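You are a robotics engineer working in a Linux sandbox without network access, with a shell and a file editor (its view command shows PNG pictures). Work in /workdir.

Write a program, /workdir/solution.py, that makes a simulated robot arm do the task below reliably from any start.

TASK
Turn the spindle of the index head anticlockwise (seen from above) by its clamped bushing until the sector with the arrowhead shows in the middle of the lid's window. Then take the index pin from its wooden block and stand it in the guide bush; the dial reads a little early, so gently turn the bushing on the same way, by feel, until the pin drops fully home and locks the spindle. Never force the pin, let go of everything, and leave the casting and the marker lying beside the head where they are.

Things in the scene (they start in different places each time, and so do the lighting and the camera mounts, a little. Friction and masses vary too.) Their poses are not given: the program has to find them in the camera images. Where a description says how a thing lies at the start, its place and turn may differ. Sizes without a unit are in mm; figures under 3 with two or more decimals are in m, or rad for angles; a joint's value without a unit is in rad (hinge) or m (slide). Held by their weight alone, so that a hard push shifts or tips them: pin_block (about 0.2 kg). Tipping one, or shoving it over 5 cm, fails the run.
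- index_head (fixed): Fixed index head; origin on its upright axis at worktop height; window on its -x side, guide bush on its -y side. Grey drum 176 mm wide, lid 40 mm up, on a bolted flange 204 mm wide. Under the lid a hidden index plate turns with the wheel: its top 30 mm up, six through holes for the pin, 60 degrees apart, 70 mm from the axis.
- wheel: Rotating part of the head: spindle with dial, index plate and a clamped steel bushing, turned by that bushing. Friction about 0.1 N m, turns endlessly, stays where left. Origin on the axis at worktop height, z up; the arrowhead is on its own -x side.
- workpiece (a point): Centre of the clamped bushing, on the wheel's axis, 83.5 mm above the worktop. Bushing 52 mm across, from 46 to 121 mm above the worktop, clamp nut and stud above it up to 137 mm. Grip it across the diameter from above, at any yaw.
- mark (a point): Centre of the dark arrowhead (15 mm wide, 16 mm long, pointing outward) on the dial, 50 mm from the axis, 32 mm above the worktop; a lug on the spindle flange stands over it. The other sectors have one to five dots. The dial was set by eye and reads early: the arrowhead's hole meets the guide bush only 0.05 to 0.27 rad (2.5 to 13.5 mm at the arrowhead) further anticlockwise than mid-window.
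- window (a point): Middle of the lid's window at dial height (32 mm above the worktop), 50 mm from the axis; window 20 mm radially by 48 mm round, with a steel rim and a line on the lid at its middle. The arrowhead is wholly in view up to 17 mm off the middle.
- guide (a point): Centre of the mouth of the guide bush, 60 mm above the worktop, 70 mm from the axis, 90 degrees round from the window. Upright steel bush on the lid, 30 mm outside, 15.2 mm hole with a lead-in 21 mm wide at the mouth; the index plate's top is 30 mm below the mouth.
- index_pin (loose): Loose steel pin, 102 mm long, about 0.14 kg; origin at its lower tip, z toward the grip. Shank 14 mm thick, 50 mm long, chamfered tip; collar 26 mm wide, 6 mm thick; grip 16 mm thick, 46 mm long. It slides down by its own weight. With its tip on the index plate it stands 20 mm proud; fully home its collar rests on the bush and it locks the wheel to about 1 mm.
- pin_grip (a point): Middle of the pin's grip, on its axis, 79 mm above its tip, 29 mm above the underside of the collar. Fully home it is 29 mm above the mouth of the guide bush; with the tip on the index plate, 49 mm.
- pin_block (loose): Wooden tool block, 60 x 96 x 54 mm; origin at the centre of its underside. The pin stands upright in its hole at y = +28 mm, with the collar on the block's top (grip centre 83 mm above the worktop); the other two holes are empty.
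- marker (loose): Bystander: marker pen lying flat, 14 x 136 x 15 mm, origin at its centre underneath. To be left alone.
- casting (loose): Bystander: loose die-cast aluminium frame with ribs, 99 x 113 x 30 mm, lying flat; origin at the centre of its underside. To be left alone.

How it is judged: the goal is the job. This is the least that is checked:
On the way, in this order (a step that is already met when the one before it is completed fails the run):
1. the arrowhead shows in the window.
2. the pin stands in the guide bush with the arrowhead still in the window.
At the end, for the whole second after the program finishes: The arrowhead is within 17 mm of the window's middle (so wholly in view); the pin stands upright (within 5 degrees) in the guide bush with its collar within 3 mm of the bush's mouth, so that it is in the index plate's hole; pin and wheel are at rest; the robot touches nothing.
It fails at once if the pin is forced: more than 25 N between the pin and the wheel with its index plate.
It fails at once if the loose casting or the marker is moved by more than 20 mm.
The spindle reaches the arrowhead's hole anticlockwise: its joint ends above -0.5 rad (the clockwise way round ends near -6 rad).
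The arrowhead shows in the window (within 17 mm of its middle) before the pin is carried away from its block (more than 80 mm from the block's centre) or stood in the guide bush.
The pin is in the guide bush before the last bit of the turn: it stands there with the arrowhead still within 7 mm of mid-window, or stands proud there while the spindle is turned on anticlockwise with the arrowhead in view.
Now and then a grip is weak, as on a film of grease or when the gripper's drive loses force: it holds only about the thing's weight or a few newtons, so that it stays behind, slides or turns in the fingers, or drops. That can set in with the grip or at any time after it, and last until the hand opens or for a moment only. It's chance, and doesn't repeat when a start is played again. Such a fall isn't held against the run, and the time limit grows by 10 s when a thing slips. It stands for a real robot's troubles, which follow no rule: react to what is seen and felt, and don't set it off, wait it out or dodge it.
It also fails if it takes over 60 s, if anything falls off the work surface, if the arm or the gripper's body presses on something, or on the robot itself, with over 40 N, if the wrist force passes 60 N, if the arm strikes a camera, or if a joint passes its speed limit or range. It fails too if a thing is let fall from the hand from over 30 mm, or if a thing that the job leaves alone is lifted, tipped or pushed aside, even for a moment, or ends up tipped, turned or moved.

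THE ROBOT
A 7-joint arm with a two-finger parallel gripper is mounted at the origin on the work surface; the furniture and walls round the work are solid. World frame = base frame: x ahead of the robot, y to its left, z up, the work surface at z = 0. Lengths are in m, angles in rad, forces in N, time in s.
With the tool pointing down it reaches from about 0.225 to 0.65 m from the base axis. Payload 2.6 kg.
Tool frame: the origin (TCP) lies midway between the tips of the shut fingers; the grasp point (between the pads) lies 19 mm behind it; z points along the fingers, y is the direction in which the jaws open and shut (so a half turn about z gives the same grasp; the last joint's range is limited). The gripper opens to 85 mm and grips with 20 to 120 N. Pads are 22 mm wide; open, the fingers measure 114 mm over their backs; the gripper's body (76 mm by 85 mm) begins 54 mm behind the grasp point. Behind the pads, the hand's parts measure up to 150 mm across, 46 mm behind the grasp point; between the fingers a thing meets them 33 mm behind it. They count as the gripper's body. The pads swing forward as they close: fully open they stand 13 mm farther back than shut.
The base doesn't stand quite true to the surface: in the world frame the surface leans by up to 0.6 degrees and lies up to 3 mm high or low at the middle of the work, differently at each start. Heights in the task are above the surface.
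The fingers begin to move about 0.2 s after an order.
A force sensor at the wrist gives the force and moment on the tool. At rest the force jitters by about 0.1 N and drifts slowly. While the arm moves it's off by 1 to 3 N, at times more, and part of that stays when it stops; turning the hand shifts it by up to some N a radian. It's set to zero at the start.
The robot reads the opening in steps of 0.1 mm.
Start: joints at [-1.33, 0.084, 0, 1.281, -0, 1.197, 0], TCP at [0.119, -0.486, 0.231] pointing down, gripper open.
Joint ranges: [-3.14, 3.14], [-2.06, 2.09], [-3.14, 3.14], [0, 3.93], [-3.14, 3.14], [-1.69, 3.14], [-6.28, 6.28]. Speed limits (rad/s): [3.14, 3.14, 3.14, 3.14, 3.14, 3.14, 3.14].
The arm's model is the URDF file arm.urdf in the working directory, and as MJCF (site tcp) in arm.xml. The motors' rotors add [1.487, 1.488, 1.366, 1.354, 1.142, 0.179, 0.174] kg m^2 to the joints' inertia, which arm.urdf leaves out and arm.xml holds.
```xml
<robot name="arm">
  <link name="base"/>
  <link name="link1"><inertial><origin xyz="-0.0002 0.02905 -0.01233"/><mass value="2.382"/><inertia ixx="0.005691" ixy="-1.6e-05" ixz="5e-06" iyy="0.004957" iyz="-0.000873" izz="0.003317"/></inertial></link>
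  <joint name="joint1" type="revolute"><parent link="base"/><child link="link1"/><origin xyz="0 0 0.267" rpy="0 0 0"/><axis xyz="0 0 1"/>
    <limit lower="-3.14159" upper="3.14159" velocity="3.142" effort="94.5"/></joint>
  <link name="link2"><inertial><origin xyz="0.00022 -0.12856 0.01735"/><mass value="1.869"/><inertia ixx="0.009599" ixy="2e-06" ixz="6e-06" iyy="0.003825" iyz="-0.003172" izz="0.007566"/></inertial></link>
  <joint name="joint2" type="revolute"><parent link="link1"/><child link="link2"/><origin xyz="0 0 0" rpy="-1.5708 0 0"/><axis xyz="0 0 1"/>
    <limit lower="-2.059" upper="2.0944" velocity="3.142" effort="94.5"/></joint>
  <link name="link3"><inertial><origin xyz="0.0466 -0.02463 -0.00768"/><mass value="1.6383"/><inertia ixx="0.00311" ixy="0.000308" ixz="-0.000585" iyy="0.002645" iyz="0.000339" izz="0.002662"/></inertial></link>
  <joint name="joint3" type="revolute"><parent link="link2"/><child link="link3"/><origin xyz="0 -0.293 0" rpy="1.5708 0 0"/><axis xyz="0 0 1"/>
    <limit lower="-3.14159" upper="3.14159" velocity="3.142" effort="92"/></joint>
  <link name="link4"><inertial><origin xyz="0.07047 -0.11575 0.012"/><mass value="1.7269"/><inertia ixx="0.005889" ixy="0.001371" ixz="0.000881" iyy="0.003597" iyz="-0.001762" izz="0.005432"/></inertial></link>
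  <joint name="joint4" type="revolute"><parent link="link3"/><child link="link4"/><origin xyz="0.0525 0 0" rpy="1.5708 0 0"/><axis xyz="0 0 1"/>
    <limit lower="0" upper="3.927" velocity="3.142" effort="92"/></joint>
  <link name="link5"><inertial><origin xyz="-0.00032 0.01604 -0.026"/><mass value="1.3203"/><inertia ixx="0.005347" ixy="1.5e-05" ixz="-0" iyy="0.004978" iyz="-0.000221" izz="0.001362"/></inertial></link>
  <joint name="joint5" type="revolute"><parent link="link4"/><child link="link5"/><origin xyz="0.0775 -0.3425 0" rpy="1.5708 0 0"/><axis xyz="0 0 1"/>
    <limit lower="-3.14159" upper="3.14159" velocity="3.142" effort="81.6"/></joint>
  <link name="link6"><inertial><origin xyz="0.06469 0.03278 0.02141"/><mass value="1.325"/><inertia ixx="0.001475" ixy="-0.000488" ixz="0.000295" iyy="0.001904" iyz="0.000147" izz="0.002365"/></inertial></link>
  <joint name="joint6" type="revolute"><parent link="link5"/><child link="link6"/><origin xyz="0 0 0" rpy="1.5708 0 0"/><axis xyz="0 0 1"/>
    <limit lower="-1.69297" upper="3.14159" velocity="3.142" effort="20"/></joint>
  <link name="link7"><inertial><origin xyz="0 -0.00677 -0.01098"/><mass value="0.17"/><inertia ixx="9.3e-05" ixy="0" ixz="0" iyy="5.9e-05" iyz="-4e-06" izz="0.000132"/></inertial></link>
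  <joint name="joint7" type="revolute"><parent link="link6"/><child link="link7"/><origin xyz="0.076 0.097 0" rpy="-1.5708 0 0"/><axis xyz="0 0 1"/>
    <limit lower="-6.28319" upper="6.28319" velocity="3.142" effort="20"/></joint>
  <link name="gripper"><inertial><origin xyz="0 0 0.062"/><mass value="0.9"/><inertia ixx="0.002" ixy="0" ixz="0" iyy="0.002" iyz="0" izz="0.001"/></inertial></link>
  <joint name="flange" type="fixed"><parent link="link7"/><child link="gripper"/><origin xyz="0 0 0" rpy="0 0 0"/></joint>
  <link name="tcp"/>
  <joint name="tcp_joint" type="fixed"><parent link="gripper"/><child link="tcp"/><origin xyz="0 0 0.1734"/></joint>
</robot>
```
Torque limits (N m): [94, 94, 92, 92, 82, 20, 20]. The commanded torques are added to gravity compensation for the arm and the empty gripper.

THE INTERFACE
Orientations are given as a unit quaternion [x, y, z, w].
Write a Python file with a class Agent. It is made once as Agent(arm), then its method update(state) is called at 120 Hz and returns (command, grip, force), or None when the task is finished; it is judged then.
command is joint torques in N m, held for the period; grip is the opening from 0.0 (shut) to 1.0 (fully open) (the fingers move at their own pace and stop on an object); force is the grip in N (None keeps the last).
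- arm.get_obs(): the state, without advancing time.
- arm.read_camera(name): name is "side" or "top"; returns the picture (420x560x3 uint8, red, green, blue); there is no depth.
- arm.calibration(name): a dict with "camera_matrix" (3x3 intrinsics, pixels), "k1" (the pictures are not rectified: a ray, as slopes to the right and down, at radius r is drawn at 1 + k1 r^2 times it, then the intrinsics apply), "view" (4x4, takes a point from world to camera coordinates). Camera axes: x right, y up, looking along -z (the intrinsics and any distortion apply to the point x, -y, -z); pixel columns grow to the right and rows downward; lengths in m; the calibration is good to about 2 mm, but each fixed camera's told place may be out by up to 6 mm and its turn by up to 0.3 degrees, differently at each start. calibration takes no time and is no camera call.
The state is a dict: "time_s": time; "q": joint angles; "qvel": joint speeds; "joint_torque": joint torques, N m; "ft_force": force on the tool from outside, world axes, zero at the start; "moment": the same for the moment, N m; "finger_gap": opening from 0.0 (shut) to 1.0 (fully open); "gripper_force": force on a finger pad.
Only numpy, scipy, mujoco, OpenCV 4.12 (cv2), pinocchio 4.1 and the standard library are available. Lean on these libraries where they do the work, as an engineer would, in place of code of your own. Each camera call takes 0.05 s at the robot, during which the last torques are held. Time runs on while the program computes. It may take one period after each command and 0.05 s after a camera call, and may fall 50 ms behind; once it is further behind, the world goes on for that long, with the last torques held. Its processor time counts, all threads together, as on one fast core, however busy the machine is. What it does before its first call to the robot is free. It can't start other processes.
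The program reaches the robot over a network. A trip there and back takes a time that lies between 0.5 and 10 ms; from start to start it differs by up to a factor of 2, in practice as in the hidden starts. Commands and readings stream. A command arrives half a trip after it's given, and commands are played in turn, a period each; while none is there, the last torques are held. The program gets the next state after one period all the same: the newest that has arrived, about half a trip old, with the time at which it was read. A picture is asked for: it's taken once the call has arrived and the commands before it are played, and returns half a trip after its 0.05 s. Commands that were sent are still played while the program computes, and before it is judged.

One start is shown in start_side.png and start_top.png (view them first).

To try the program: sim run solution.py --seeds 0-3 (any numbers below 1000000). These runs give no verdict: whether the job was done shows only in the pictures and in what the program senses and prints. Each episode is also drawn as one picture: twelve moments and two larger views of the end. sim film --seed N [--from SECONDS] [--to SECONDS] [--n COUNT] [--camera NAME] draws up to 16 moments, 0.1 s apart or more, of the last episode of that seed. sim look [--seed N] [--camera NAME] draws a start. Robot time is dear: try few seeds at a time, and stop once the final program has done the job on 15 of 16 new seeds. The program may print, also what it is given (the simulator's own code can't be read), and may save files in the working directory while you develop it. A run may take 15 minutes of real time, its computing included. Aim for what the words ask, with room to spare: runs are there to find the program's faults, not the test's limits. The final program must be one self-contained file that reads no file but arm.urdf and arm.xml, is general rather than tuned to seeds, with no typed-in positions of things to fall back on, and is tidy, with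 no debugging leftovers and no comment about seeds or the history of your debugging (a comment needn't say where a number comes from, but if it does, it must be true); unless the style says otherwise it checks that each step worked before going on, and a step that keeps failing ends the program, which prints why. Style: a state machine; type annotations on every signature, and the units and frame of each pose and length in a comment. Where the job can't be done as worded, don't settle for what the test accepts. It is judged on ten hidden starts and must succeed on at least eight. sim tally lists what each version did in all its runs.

View /workdir/start_side.png

View /workdir/start_top.png

```bash
cd /workdir; ls -la; cat arm.xml; sim --help; nproc; python -V
```

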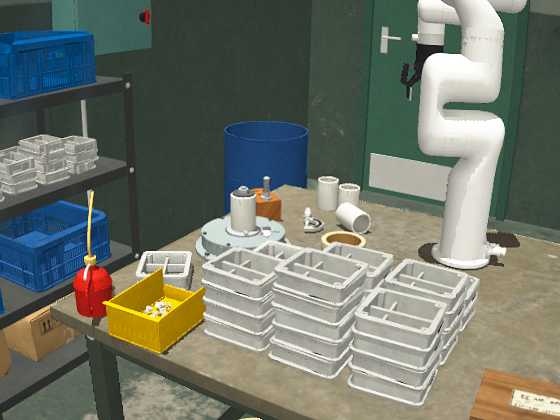

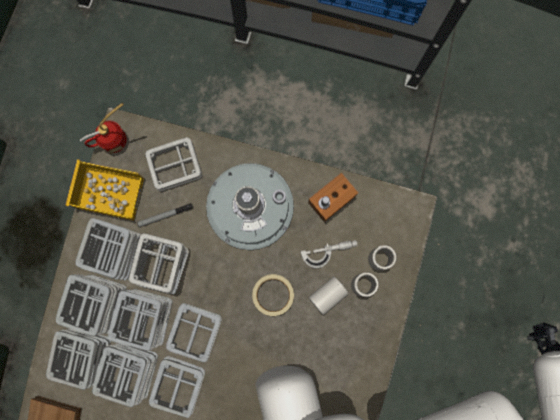

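```text
total 800
drwxr-xr-x  3 agent agent   4096 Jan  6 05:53 .
drwxr-xr-x 23 root  root    4096 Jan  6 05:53 ..
-rw-r--r--  1 agent agent   3501 Jan  1  1970 arm.urdf
-rw-r--r--  1 agent agent   2454 Jan  1  1970 arm.xml
drwxr-xr-x  2 agent agent   4096 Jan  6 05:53 pics
-rw-r--r--  1 agent agent 400644 Jan  1  1970 start_side.png
-rw-r--r--  1 agent agent 395157 Jan  1  1970 start_top.png
<mujoco model="arm">
  <compiler angle="radian" eulerseq="XYZ"/>
  <worldbody>
    <body name="link1" pos="0 0 0.267" euler="0 0 0">
      <joint name="joint1" axis="0 0 1" range="-3.14159 3.14159" armature="1.49"/>
      <inertial pos="-0.0002 0.02905 -0.01233" mass="2.382" fullinertia="0.005691 0.004957 0.003317 -1.6e-05 5e-06 -0.000873"/>
      <body name="link2" pos="0 0 0" euler="-1.5708 0 0">
        <joint name="joint2" axis="0 0 1" range="-2.059 2.0944" armature="1.49"/>
        <inertial pos="0.00022 -0.12856 0.01735" mass="1.869" fullinertia="0.009599 0.003825 0.007566 2e-06 6e-06 -0.003172"/>
        <body name="link3" pos="0 -0.293 0" euler="1.5708 0 0">
          <joint name="joint3" axis="0 0 1" range="-3.14159 3.14159" armature="1.37"/>
          <inertial pos="0.0466 -0.02463 -0.00768" mass="1.6383" fullinertia="0.00311 0.002645 0.002662 0.000308 -0.000585 0.000339"/>
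          <body name="link4" pos="0.0525 0 0" euler="1.5708 0 0">
            <joint name="joint4" axis="0 0 1" range="0 3.927" armature="1.35"/>
            <inertial pos="0.07047 -0.11575 0.012" mass="1.7269" fullinertia="0.005889 0.003597 0.005432 0.001371 0.000881 -0.001762"/>
            <body name="link5" pos="0.0775 -0.3425 0" euler="1.5708 0 0">
              <joint name="joint5" axis="0 0 1" range="-3.14159 3.14159" armature="1.14"/>
              <inertial pos="-0.00032 0.01604 -0.026" mass="1.3203" fullinertia="0.005347 0.004978 0.001362 1.5e-05 -0 -0.000221"/>
              <body name="link6" pos="0 0 0" euler="1.5708 0 0">
                <joint name="joint6" axis="0 0 1" range="-1.69297 3.14159" armature="0.179"/>
                <inertial pos="0.06469 0.03278 0.02141" mass="1.325" fullinertia="0.001475 0.001904 0.002365 -0.000488 0.000295 0.000147"/>
                <body name="link7" pos="0.076 0.097 0" euler="-1.5708 0 0">
                  <joint name="joint7" axis="0 0 1" range="-6.28319 6.28319" armature="0.174"/>
                  <inertial pos="0 -0.00677 -0.01098" mass="0.17" fullinertia="9.3e-05 5.9e-05 0.000132 0 0 -4e-06"/>
                  <body name="gripper" pos="0 0 0" euler="0 0 0">
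                    <inertial pos="0 0 0.062" mass="0.9" diaginertia="0.002 0.002 0.001"/>
                    <site name="tcp" pos="0 0 0.1734"/>
                  </body>
                </body>
              </body>
            </body>
          </body>
        </body>
      </body>
    </body>
  </worldbody>
</mujoco>usage: sim [-h] {run,look,film,tally} ...

positional arguments:
  {run,look,film,tally}

options:
  -h, --help            show this help message and exit
4
Python 3.13.15
```

```bash
cd /workdir; for c in run look film tally; do sim $c --help; done; ls pics; python -c "
import cv2
for n,(x,y) in (('top',(190,150)),('side',(180,150))):
    im=cv2.imread(f'start_{n}.png');print(im.shape)
    cv2.imwrite(f'/tmp/{n}.png',cv2.resize(im[y:y+120,x:x+180],None,fx=7,fy=7,interpolation=cv2.INTER_CUBIC))
"
```

View /tmp/top.png

View /tmp/side.png

```text
usage: sim run [-h] [--seeds SEEDS] [--film] program

positional arguments:
  program

options:
  -h, --help     show this help message and exit
  --seeds SEEDS
  --film
usage: sim look [-h] [--seed SEED] [--camera CAMERA]

options:
  -h, --help       show this help message and exit
  --seed SEED
  --camera CAMERA
usage: sim film [-h] [--seed SEED] [--from START] [--to STOP] [--n N]
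                [--camera CAMERA]

options:
  -h, --help       show this help message and exit
  --seed SEED
  --from START
  --to STOP
  --n N
  --camera CAMERA
usage: sim tally [-h] [program]

positional arguments:
  program

options:
  -h, --help  show this help message and exit
(420, 560, 3)
(420, 560, 3)
```

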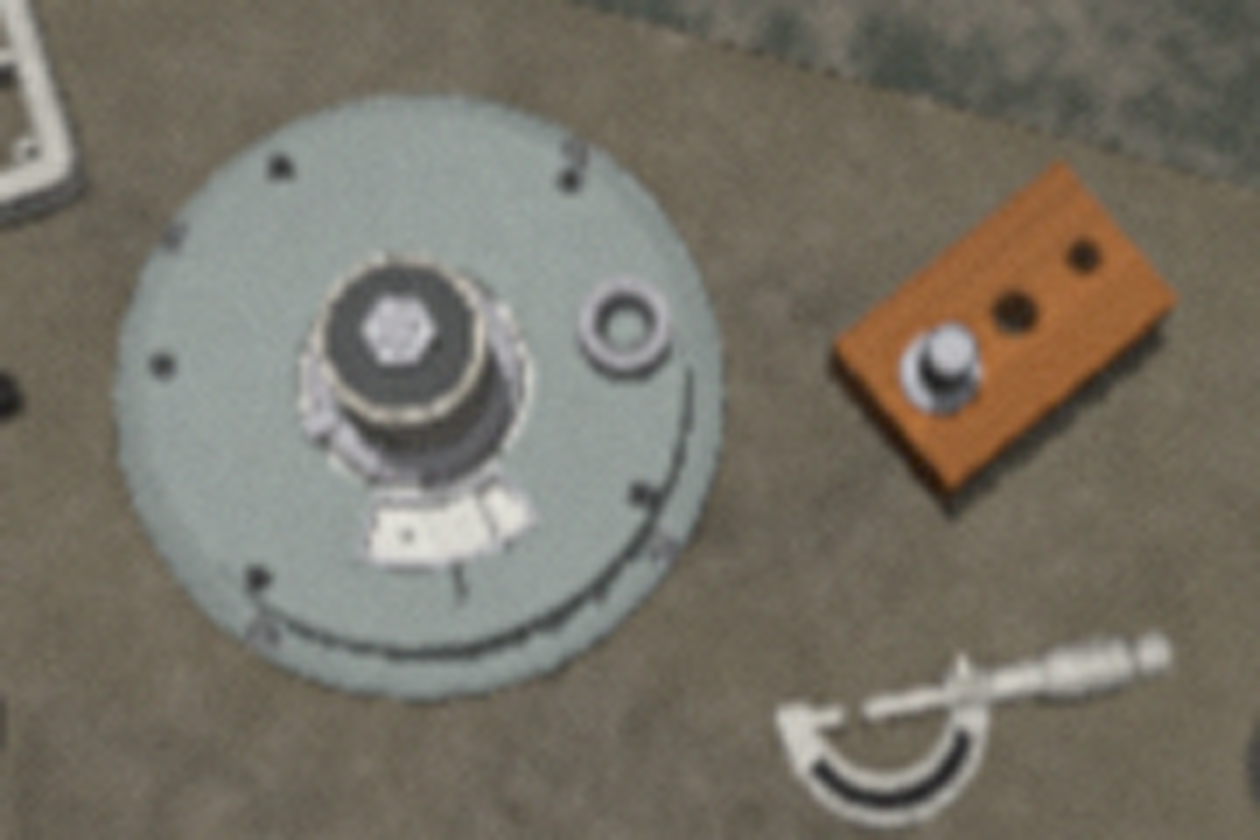

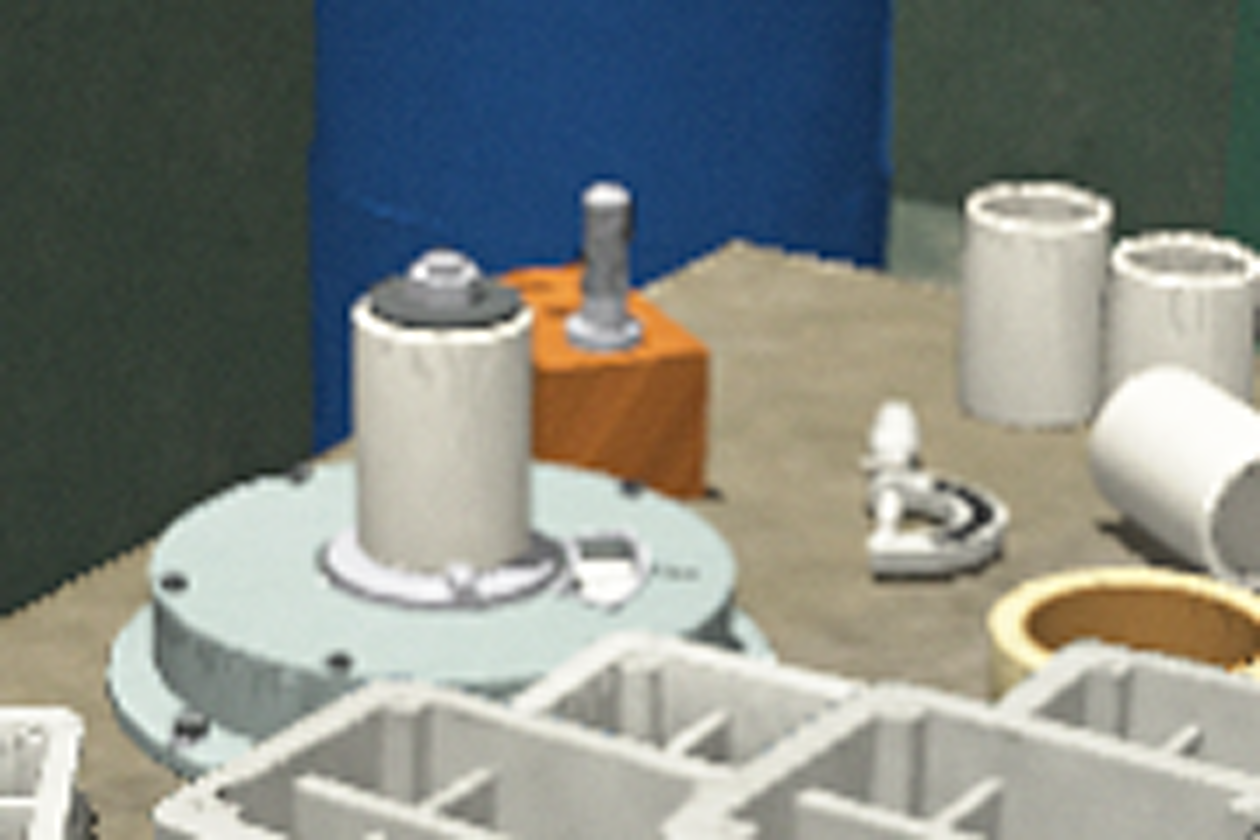

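```bash
cd /workdir; mkdir -p data; cat > cap.py <<'E'
import numpy as np, pickle, os, time
class Agent:
    def __init__(s, arm):
        s.arm=arm
    def update(s, st):
        d={n:dict(cal=s.arm.calibration(n),im=[s.arm.read_camera(n) for _ in range(2)]) for n in('top','side')}
        d['st']=st
        k=len(os.listdir('data'))
        pickle.dump(d,open(f'data/{int(time.time()*1000)}.pkl','wb'))
        print(st,d['top']['cal'],d['side']['cal'])
        return None
E
time sim run cap.py --seeds 0-7 | cut -c1-300 | head -90; ls data pics; sim look --seed 9; sim tally
```

```text
seed 0: ran (1.5 s)
  peaks (forces smoothed over 0.04 s; joint_speed as a share of its limit): {'wrist_N': 0.13, 'joint_speed': 0.0}
  printed:
    {'time_s': 0.0, 'q': array([-1.33000899e+00,  8.45634463e-02,  2.11671627e-05,  1.28030667e+00,
           -3.17574425e-06,  1.19748439e+00,  1.85141863e-05]), 'qvel': array([-1.52284929e-03, -6.37225733e-04, -1.25455654e-03, -5.42961868e-05,
            7.18700380e-04,  2.34605303e-03,  2.32664324e-04]), 'joint_torque': array([-3.78353650e-02, -2.15838072e+01, -5.51358796e-02,  1.62497747e+01,
            7.38174973e-02, -1.64441162e+00,  1.34970435e-02]), 'ft_force': array([0., 0., 0.]), 'moment': array([-0.00200866, -0.00129928, -0.00302135]), 'gripper_force': 0.0, 'finger_gap': 1.0001405152224825} {'camera_matrix': array([[596.31920093,   0.        , 278.51368868],
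           [  0.        , 596.31920093, 215.13793803],
           [  0.        ,   0.        ,   1.        ]]), 'k1': -0.2475686554189011, 'view': array([[ 0.00264096, -0.99999023, -0.0035448 ,  0.03628627],
           [ 0.99122722,  0.00214936,  0.13215136, -0.44883077],
           [-0.13214245, -0.00386271,  0.99122321, -1.33642371],
           [ 0.        ,  0.        ,  0.        ,  1.        ]])} {'camera_matrix': array([[606.60228656,   0.        , 272.06906824],
           [  0.        , 606.60228656, 205.04561477],
           [  0.        ,   0.        ,   1.        ]]), 'k1': -0.252778021302008, 'view': array([[-0.96252585, -0.27077489, -0.01499851,  0.41095424],
           [ 0.07415811, -0.31600245,  0.94585571, -0.1034115 ],
           [-0.26085354,  0.90929831,  0.32424068, -1.2585357 ],
           [ 0.        ,  0.        ,  0.        ,  1.        ]])}
seed 1: ran (1.5 s)
  peaks (forces smoothed over 0.04 s; joint_speed as a share of its limit): {'wrist_N': 0.14, 'joint_speed': 0.0}
  printed:
    {'time_s': 0.0, 'q': array([-1.33000432e+00,  8.45770599e-02, -2.33036862e-06,  1.28029529e+00,
           -2.99056848e-07,  1.19751385e+00, -4.91358240e-06]), 'qvel': array([-1.31124742e-03, -7.30978119e-05,  1.63310094e-03,  1.26023052e-03,
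            9.08618385e-04,  1.19076036e-03,  6.65815557e-04]), 'joint_torque': array([ 1.69717547e-01, -2.16438004e+01,  1.37581463e-01,  1.62537048e+01,
            9.77475289e-02, -1.63123867e+00,  1.32328487e-02]), 'ft_force': array([0., 0., 0.]), 'moment': array([ 0.00298149, -0.00682152,  0.00201822]), 'gripper_force': 0.0, 'finger_gap': 1.0001405152224825} {'camera_matrix': array([[596.31920093,   0.        , 278.51368868],
           [  0.        , 596.31920093, 215.13793803],
           [  0.        ,   0.        ,   1.        ]]), 'k1': -0.2475686554189011, 'view': array([[-0.0191685 , -0.99980234,  0.00527774,  0.02792779],
           [ 0.99483843, -0.0185467 ,  0.09976234, -0.41462361],
           [-0.09964474,  0.00716279,  0.9949973 , -1.34354978],
           [ 0.        ,  0.        ,  0.        ,  1.        ]])} {'camera_matrix': array([[606.60228656,   0.        , 272.06906824],
           [  0.        , 606.60228656, 205.04561477],
           [  0.        ,   0.        ,   1.        ]]), 'k1': -0.252778021302008, 'view': array([[-9.67109367e-01, -2.54359771e-01,  7.60903481e-04,
             4.06345216e-01],
           [ 8.73120480e-02, -3.29159268e-01,  9.40229112e-01,
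            -9.94866451e-02],
           [-2.38906003e-01,  9.09370817e-01,  3.40541684e-01,
            -1.27613851e+00],
           [ 0.00000000e+00,  0.00000000e+00,  0.00000000e+00,
             1.00000000e+00]])}
seed 2: ran (1.5 s)
  peaks (forces smoothed over 0.04 s; joint_speed as a share of its limit): {'wrist_N': 0.12, 'joint_speed': 0.0}
  printed:
    {'time_s': 0.0, 'q': array([-1.32997933e+00,  8.45741869e-02,  1.37580604e-05,  1.28030545e+00,
           -1.27100768e-05,  1.19752560e+00,  3.01199441e-06]), 'qvel': array([ 0.00093623,  0.00052985,  0.00090722, -0.00115906,  0.00072243,
            0.00040776,  0.0001988 ]), 'joint_torque': array([-8.55846771e-02, -2.15654550e+01, -1.13082400e-01,  1.62522063e+01,
            7.52992678e-02, -1.64495257e+00, -2.29478268e-03]), 'ft_force': array([0., 0., 0.]), 'moment': array([ 0.00075088,  0.00391738, -0.00213355]), 'gripper_force': 0.0, 'finger_gap': 1.0001405152224825} {'camera_matrix': array([[596.31920093,   0.        , 278.51368868],
           [  0.        , 596.31920093, 215.13793803],
           [  0.        ,   0.        ,   1.        ]]), 'k1': -0.2475686554189011, 'view': array([[-0.02921757, -0.9994809 , -0.01357425,  0.03823907],
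           [ 0.99103856, -0.03073623,  0.12999177, -0.43152914],
           [-0.13034152, -0.00965456,  0.99142215, -1.35984466],
           [ 0.        ,  0.        ,  0.        ,  1.        ]])} {'camera_matrix': array([[606.60228656,   0.        , 272.06906824],
           [  0.        , 606.60228656, 205.04561477],
           [  0.        ,   0.        ,   1.        ]]), 'k1': -0.252778021302008, 'view': array([[-0.9617349 , -0.27258   , -0.0276789 ,  0.44062617],
           [ 0.06685208, -0.3314358 ,  0.94110632, -0.0983593 ],
           [-0.26570054,  0.9032444 ,  0.33697591, -1.25614824],
           [ 0.        ,  0.        ,  0.        ,  1.        ]])}
seed 3: ran (1.5 s)
  peaks (forces smoothed over 0.04 s; joint_speed as a share of its limit): {'wrist_N': 0.13, 'joint_speed': 0.0}
  printed:
    {'time_s': 0.0, 'q': array([-1.32998569e+00,  8.45760720e-02,  7.15247197e-06,  1.28030481e+00,
            1.66274104e-05,  1.19750720e+00,  6.76521818e-06]), 'qvel': array([ 1.45025337e-04,  8.31476258e-04, -3.01718679e-04, -8.05067606e-04,
           -1.51739319e-05, -8.88898945e-04, -6.80423659e-07]), 'joint_torque': array([-2.19333422e-01, -2.16702468e+01, -2.48211952e-01,  1.62188912e+01,
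            6.66393835e-02, -1.62530239e+00,  1.62962488e-02]), 'ft_force': array([0., 0., 0.]), 'moment': array([-0.00198431, -0.00275855, -0.00421831]), 'gripper_force': 0.0, 'finger_gap': 1.0001405152224825} {'camera_matrix': array([[596.31920093,   0.        , 278.51368868],
           [  0.        , 596.31920093, 215.13793803],
           [  0.        ,   0.        ,   1.        ]]), 'k1': -0.2475686554189011, 'view': array([[-0.01238472, -0.99989831, -0.00706995,  0.03015912],
           [ 0.99205939, -0.01317202,  0.12507862, -0.42780607],
           [-0.12515903, -0.00546474,  0.99212164, -1.35355017],
           [ 0.        ,  0.        ,  0.        ,  1.        ]])} {'camera_matrix': array([[606.60228656,   0.        , 272.06906824],
           [  0.        , 606.60228656, 205.04561477],
           [  0.        ,   0.        ,   1.        ]]), 'k1': -0.252778021302008, 'view': array([[-0.95442589, -0.29799495,  0.01643881,  0.42180261],
           [ 0.1148588 , -0.31591811,  0.94180848, -0.10712383],
           [-0.27546086,  0.90077453,  0.33574776, -1.25442985],
           [ 0.        ,  0.        ,  0.        ,  1.        ]])}
seed 4: ran (1.5 s)
  peaks (forces smoothed over 0.04 s; joint_speed as a share of its limit): {'wrist_N': 0.13, 'joint_speed': 0.0}
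  printed:
    {'time_s': 0.0, 'q': array([-1.32999999e+00,  8.45787359e-02,  3.49402799e-06,  1.28031452e+00,
            2.24556483e-06,  1.19750599e+00, -1.91046160e-05]), 'qvel': array([-4.47534120e-04, -6.85846318e-04, -6.97725809e-04,  3.08208064e-04,
            5.66810080e-04, -2.69218826e-04, -4.42905040e-06]), 'joint_torque': array([ 1.28139806e-01, -2.17023502e+01,  7.53139907e-02,  1.62328198e+01,
            7.91860408e-02, -1.61322294e+00, -5.91159315e-03]), 'ft_force': array([0., 0., 0.]), 'moment': array([ 0.00783516, -0.00562754,  0.00841407]), 'gripper_force': 0.0, 'finger_gap': 1.0001405152224825} {'camera_matrix': array([[596.31920093,   0.        , 278.51368868],
           [  0.        , 596.31920093, 215.13793803],
           [  0.        ,   0.        ,   1.        ]]), 'k1': -0.2475686554189011, 'view': array([[-0.03270004, -0.99944405,  0.00650381,  0.02985031],
           [ 0.99118587, -0.03159263,  0.1286564 , -0.4518205 ],
           [-0.1283794 ,  0.01065355,  0.9916679 , -1.33051779],
           [ 0.        ,  0.        ,  0.        ,  1.        ]])} {'camera_matrix': array([[606.60228656,   0.        , 272.06906824],
           [  0.        , 606.60228656, 205.04561477],
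           [  0.        ,   0.        ,   1.        ]]), 'k1': -0.252778021302008, 'view': array([[-0.9562295 , -0.29089792,  0.03167874,  0.42276271],
           [ 0.12326849, -0.30226975,  0.94521843, -0.13800164],
           [-0.26538655,  0.90775074,  0.3248978 , -1.26878615],
           [ 0.        ,  0.        ,  0.        ,  1.        ]])}
seed 5: ran (1.5 s)
data:
1799214848273.pkl
1799214848299.pkl
1799214848477.pkl
1799214848738.pkl
1799214857927.pkl
1799214857971.pkl
1799214858071.pkl
1799214858962.pkl

pics:
picture: /workdir/pics/look_1.png
version 1, cap.py: 8 runs, on seeds 0-7; peak wrist force 0 N, highest fall 0 mm, largest shift of a thing to be left alone 0 mm
The program as it stands hasn't run.

real	0m20.874s
user	0m0.037s
sys	0m0.018s
```

```bash
cd /workdir; cat > /tmp/v.py <<'E'
import pickle,glob,cv2,numpy as np
D=[pickle.load(open(f,'rb')) for f in sorted(glob.glob('data/*.pkl'))]
for n in('top','side'):
    t=[d[n]['im'][0][...,::-1] for d in D]
    if n=='top': t=[cv2.resize(x[110:310,130:410],None,fx=2,fy=2,interpolation=cv2.INTER_CUBIC) for x in t]
    else: t=[cv2.resize(x[120:320,110:390],None,fx=2,fy=2,interpolation=cv2.INTER_CUBIC) for x in t]
    t+=[t[0]*0]
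    cv2.imwrite(f'/tmp/{n}.png',np.vstack([np.hstack(t[i:i+3]) for i in(0,3,6)]))
for d in D:
    print([np.linalg.inv(d[n]['cal']['view'])[:3,3].round(3) for n in('top','side')], (d['top']['im'][0].astype(float)-d['top']['im'][1]).std())
E
python /tmp/v.py
```

View /tmp/top.png

View /tmp/side.png

```text
[array([0.252, 0.012, 1.405]), array([0.097, 1.222, 0.528])] 3.049052846468013
[array([0.279, 0.03 , 1.378]), array([0.097, 1.231, 0.528])] 3.0649583213692977
[array([0.255, 0.017, 1.397]), array([0.069, 1.222, 0.515])] 3.0870545208569826
[array([0.268, 0.032, 1.384]), array([0.075, 1.223, 0.512])] 3.0350620369733123
[array([0.278, 0.03 , 1.377]), array([0.085, 1.233, 0.529])] 3.081298478056528
[array([0.245, 0.015, 1.403]), array([0.103, 1.216, 0.521])] 3.170229502263115
[array([0.262, 0.006, 1.408]), array([0.081, 1.22 , 0.534])] 3.2835439709195664
[array([0.263, 0.027, 1.374]), array([0.074, 1.203, 0.506])] 3.2636896716340376
```

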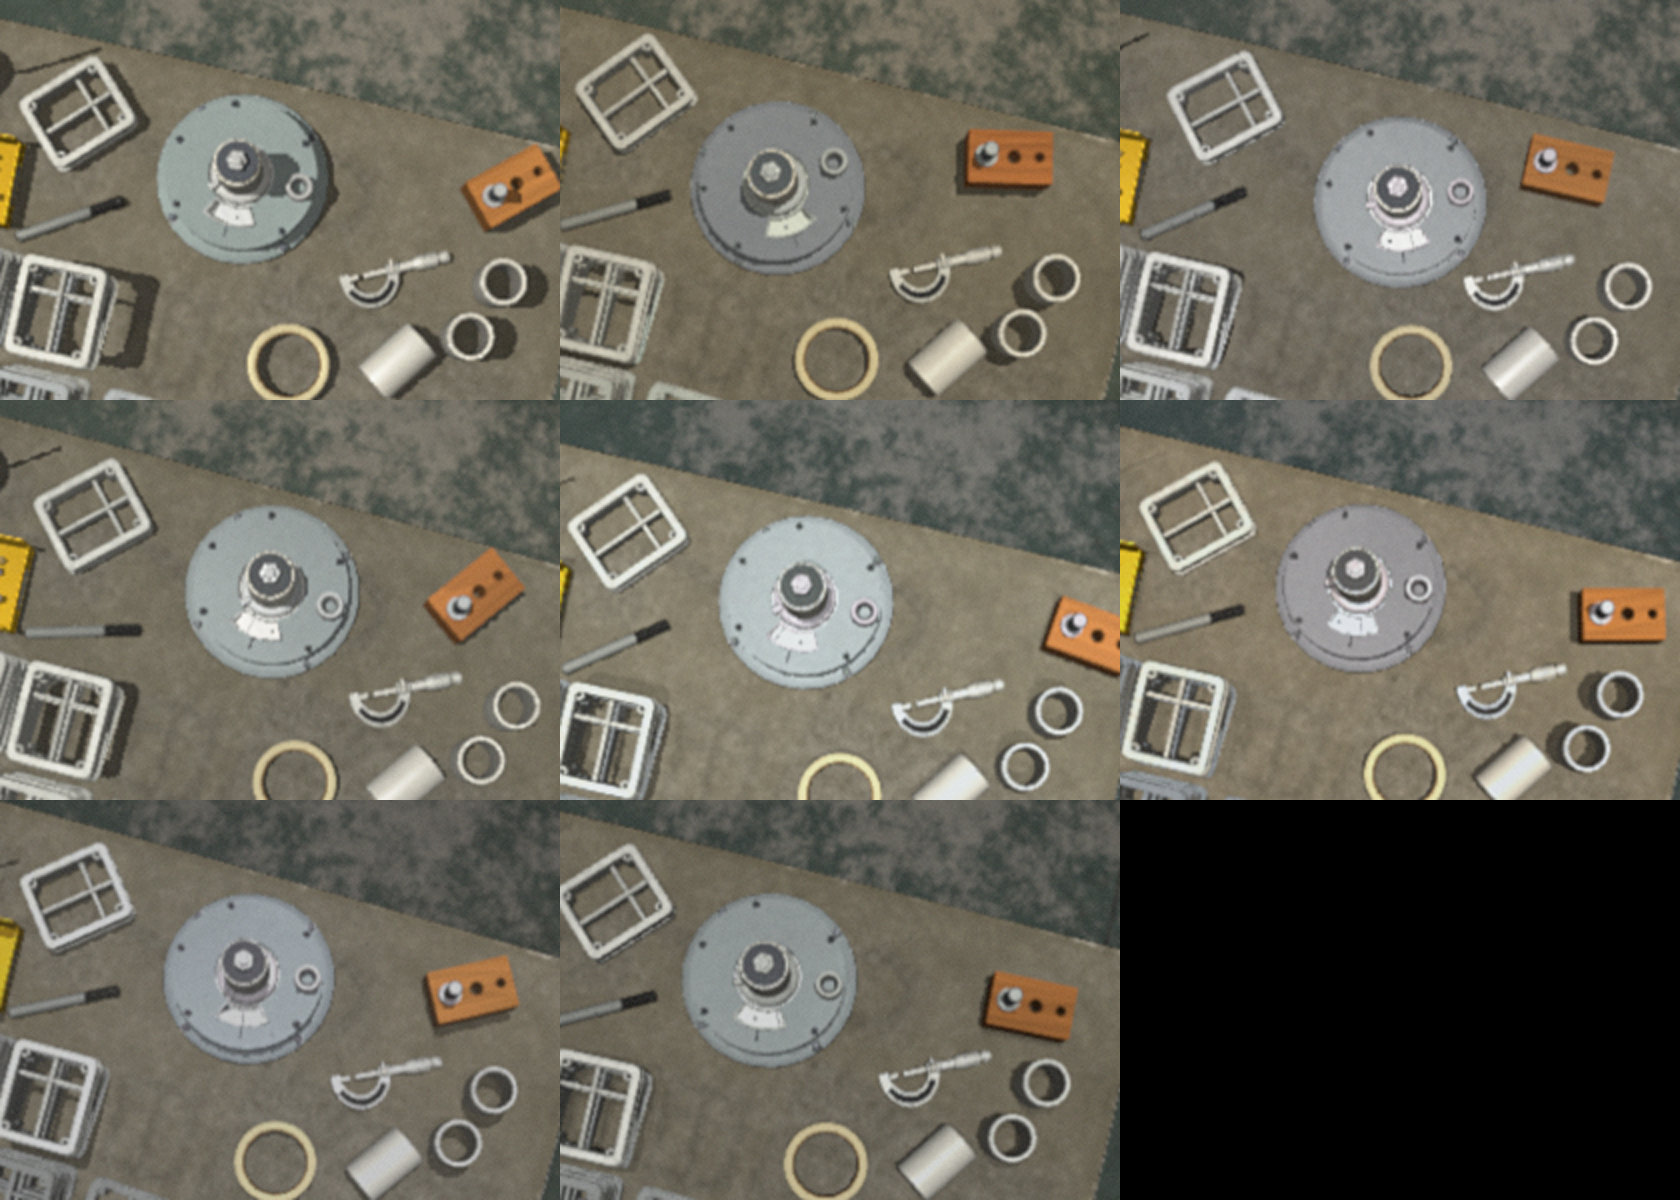

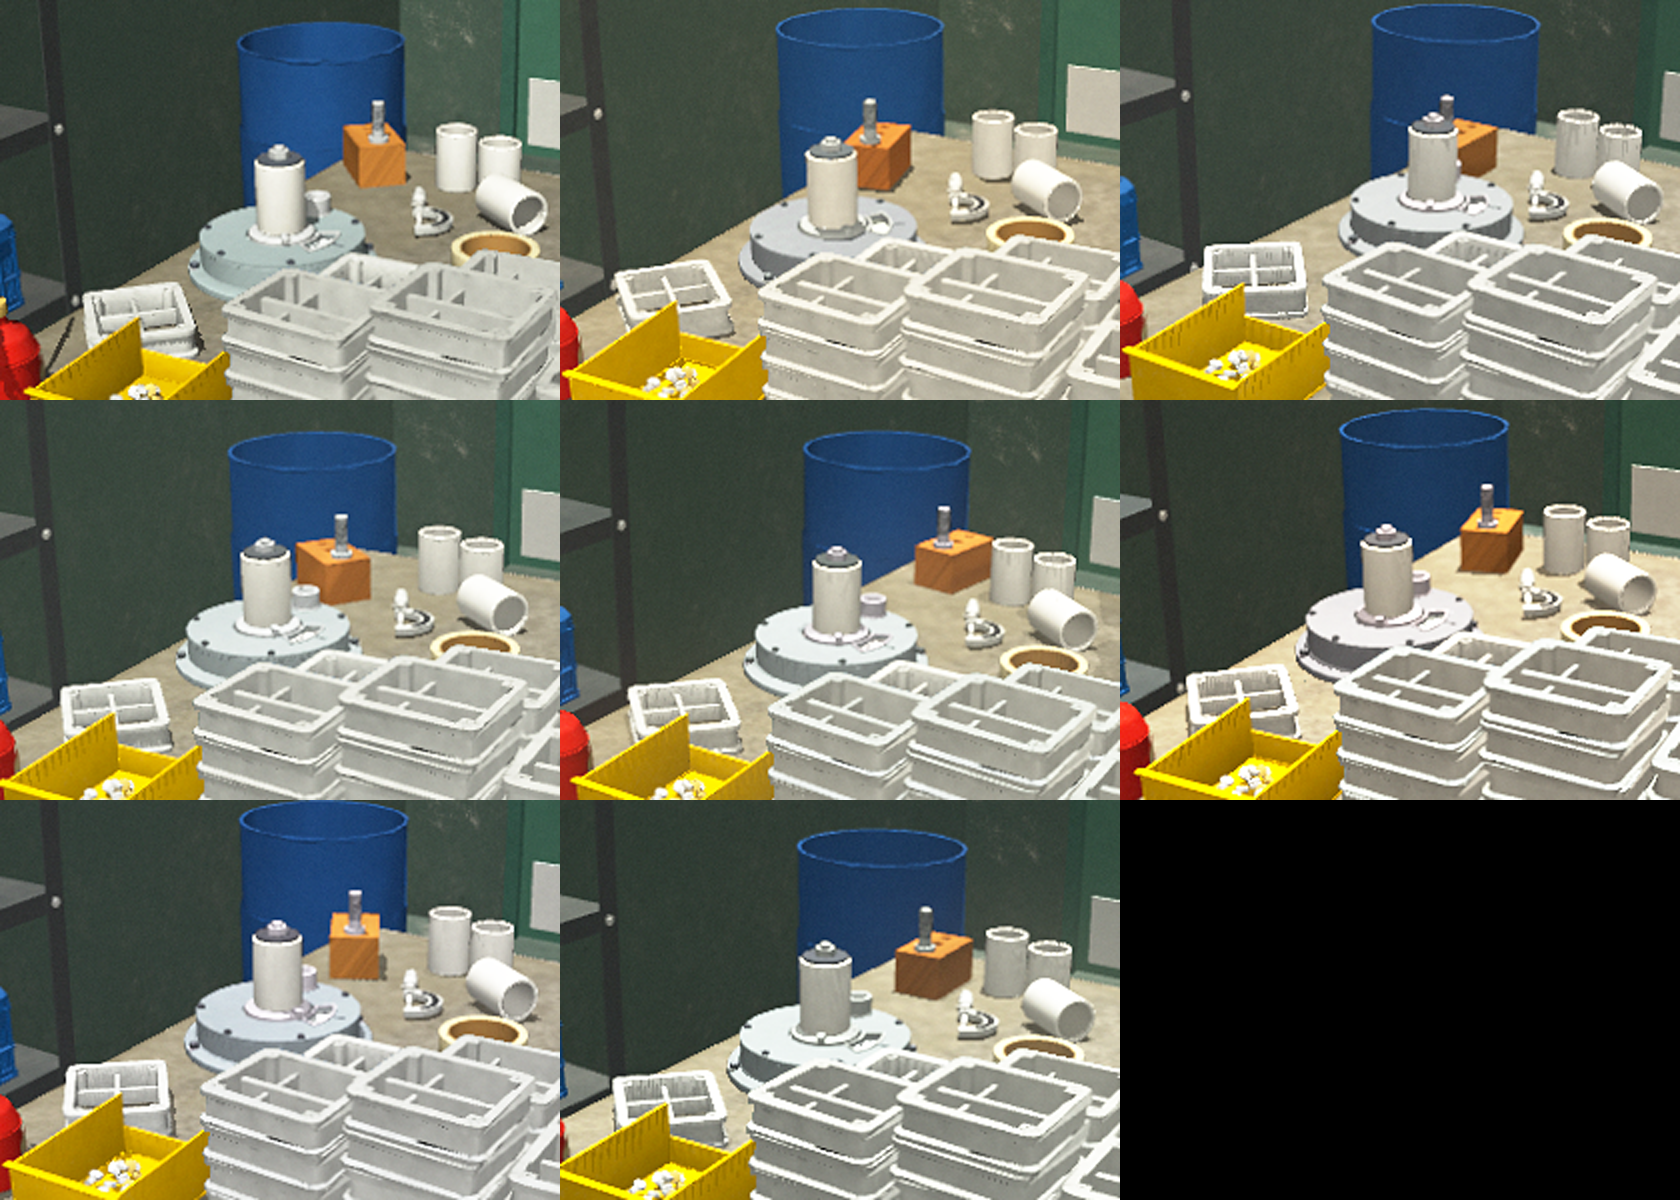

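```bash
cd /workdir; cat > /tmp/c.py <<'E'
import pickle,glob,cv2,numpy as np
D=[pickle.load(open(f,'rb')) for f in sorted(glob.glob('/workdir/data/*.pkl'))]
def proj(cal,P):
    V=cal['view'];K=cal['camera_matrix']
    c=P@V[:3,:3].T+V[:3,3]
    x=c[...,0]/-c[...,2];y=c[...,1]/c[...,2]
    f=1+cal['k1']*(x*x+y*y)
    return np.stack([K[0,0]*x*f+K[0,2],K[1,1]*y*f+K[1,2]],-1)
def ortho(cal,im,c,z,half,res):
    g=np.arange(-half,half+1e-9,res)
    X,Y=np.meshgrid(c[0]-g,c[1]-g,indexing='ij')
    uv=proj(cal,np.stack([X,Y,X*0+z],-1)).astype(np.float32)
    return cv2.remap(im,uv[...,0],uv[...,1],cv2.INTER_CUBIC)
E
cat > /tmp/v.py <<'E'
import sys;sys.path.insert(0,'/tmp')
from c import *
T=[];S=[]
for d in D:
    im=np.mean(d['top']['im'],0).astype(np.uint8)
    o=ortho(d['top']['cal'],im,(.45,.05),.04,.2,.001)
    c=cv2.HoughCircles(cv2.GaussianBlur(o[...,2],(0,0),1.5),cv2.HOUGH_GRADIENT,1,100,param1=30,param2=15,minRadius=94,maxRadius=103)[0,0]
    p=(.65-c[1]/1000,.25-c[0]/1000);print(p,c[2])
    T.append(ortho(d['top']['cal'],im,p,.04,.11,.0004)[...,::-1])
    im=np.mean(d['side']['im'],0).astype(np.uint8)
    u,v=proj(d['side']['cal'],np.array([*p,.06])).astype(int)
    S.append(cv2.resize(im[v-40:v+35,u-40:u+40,::-1],None,fx=7,fy=7,interpolation=cv2.INTER_CUBIC))
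for n,t in(('top',T),('side',S)):
    t+=[t[0]*0]
    cv2.imwrite(f'/tmp/{n}.png',np.vstack([np.hstack(t[i:i+3]) for i in(0,3,6)]))
E
python /tmp/v.py
```

View /tmp/top.png

View /tmp/side.png

```text
(np.float32(0.47249997), np.float32(0.087500006)) 99.0
(np.float32(0.4425), np.float32(0.11049999)) 98.0
(np.float32(0.43949997), np.float32(0.045499995)) 98.8
(np.float32(0.4705), np.float32(0.067499995)) 99.1
(np.float32(0.46449998), np.float32(0.07350001)) 98.1
(np.float32(0.46649998), np.float32(0.086500004)) 97.3
(np.float32(0.46249998), np.float32(0.07350001)) 98.6
(np.float32(0.46049997), np.float32(0.1005)) 99.5
```

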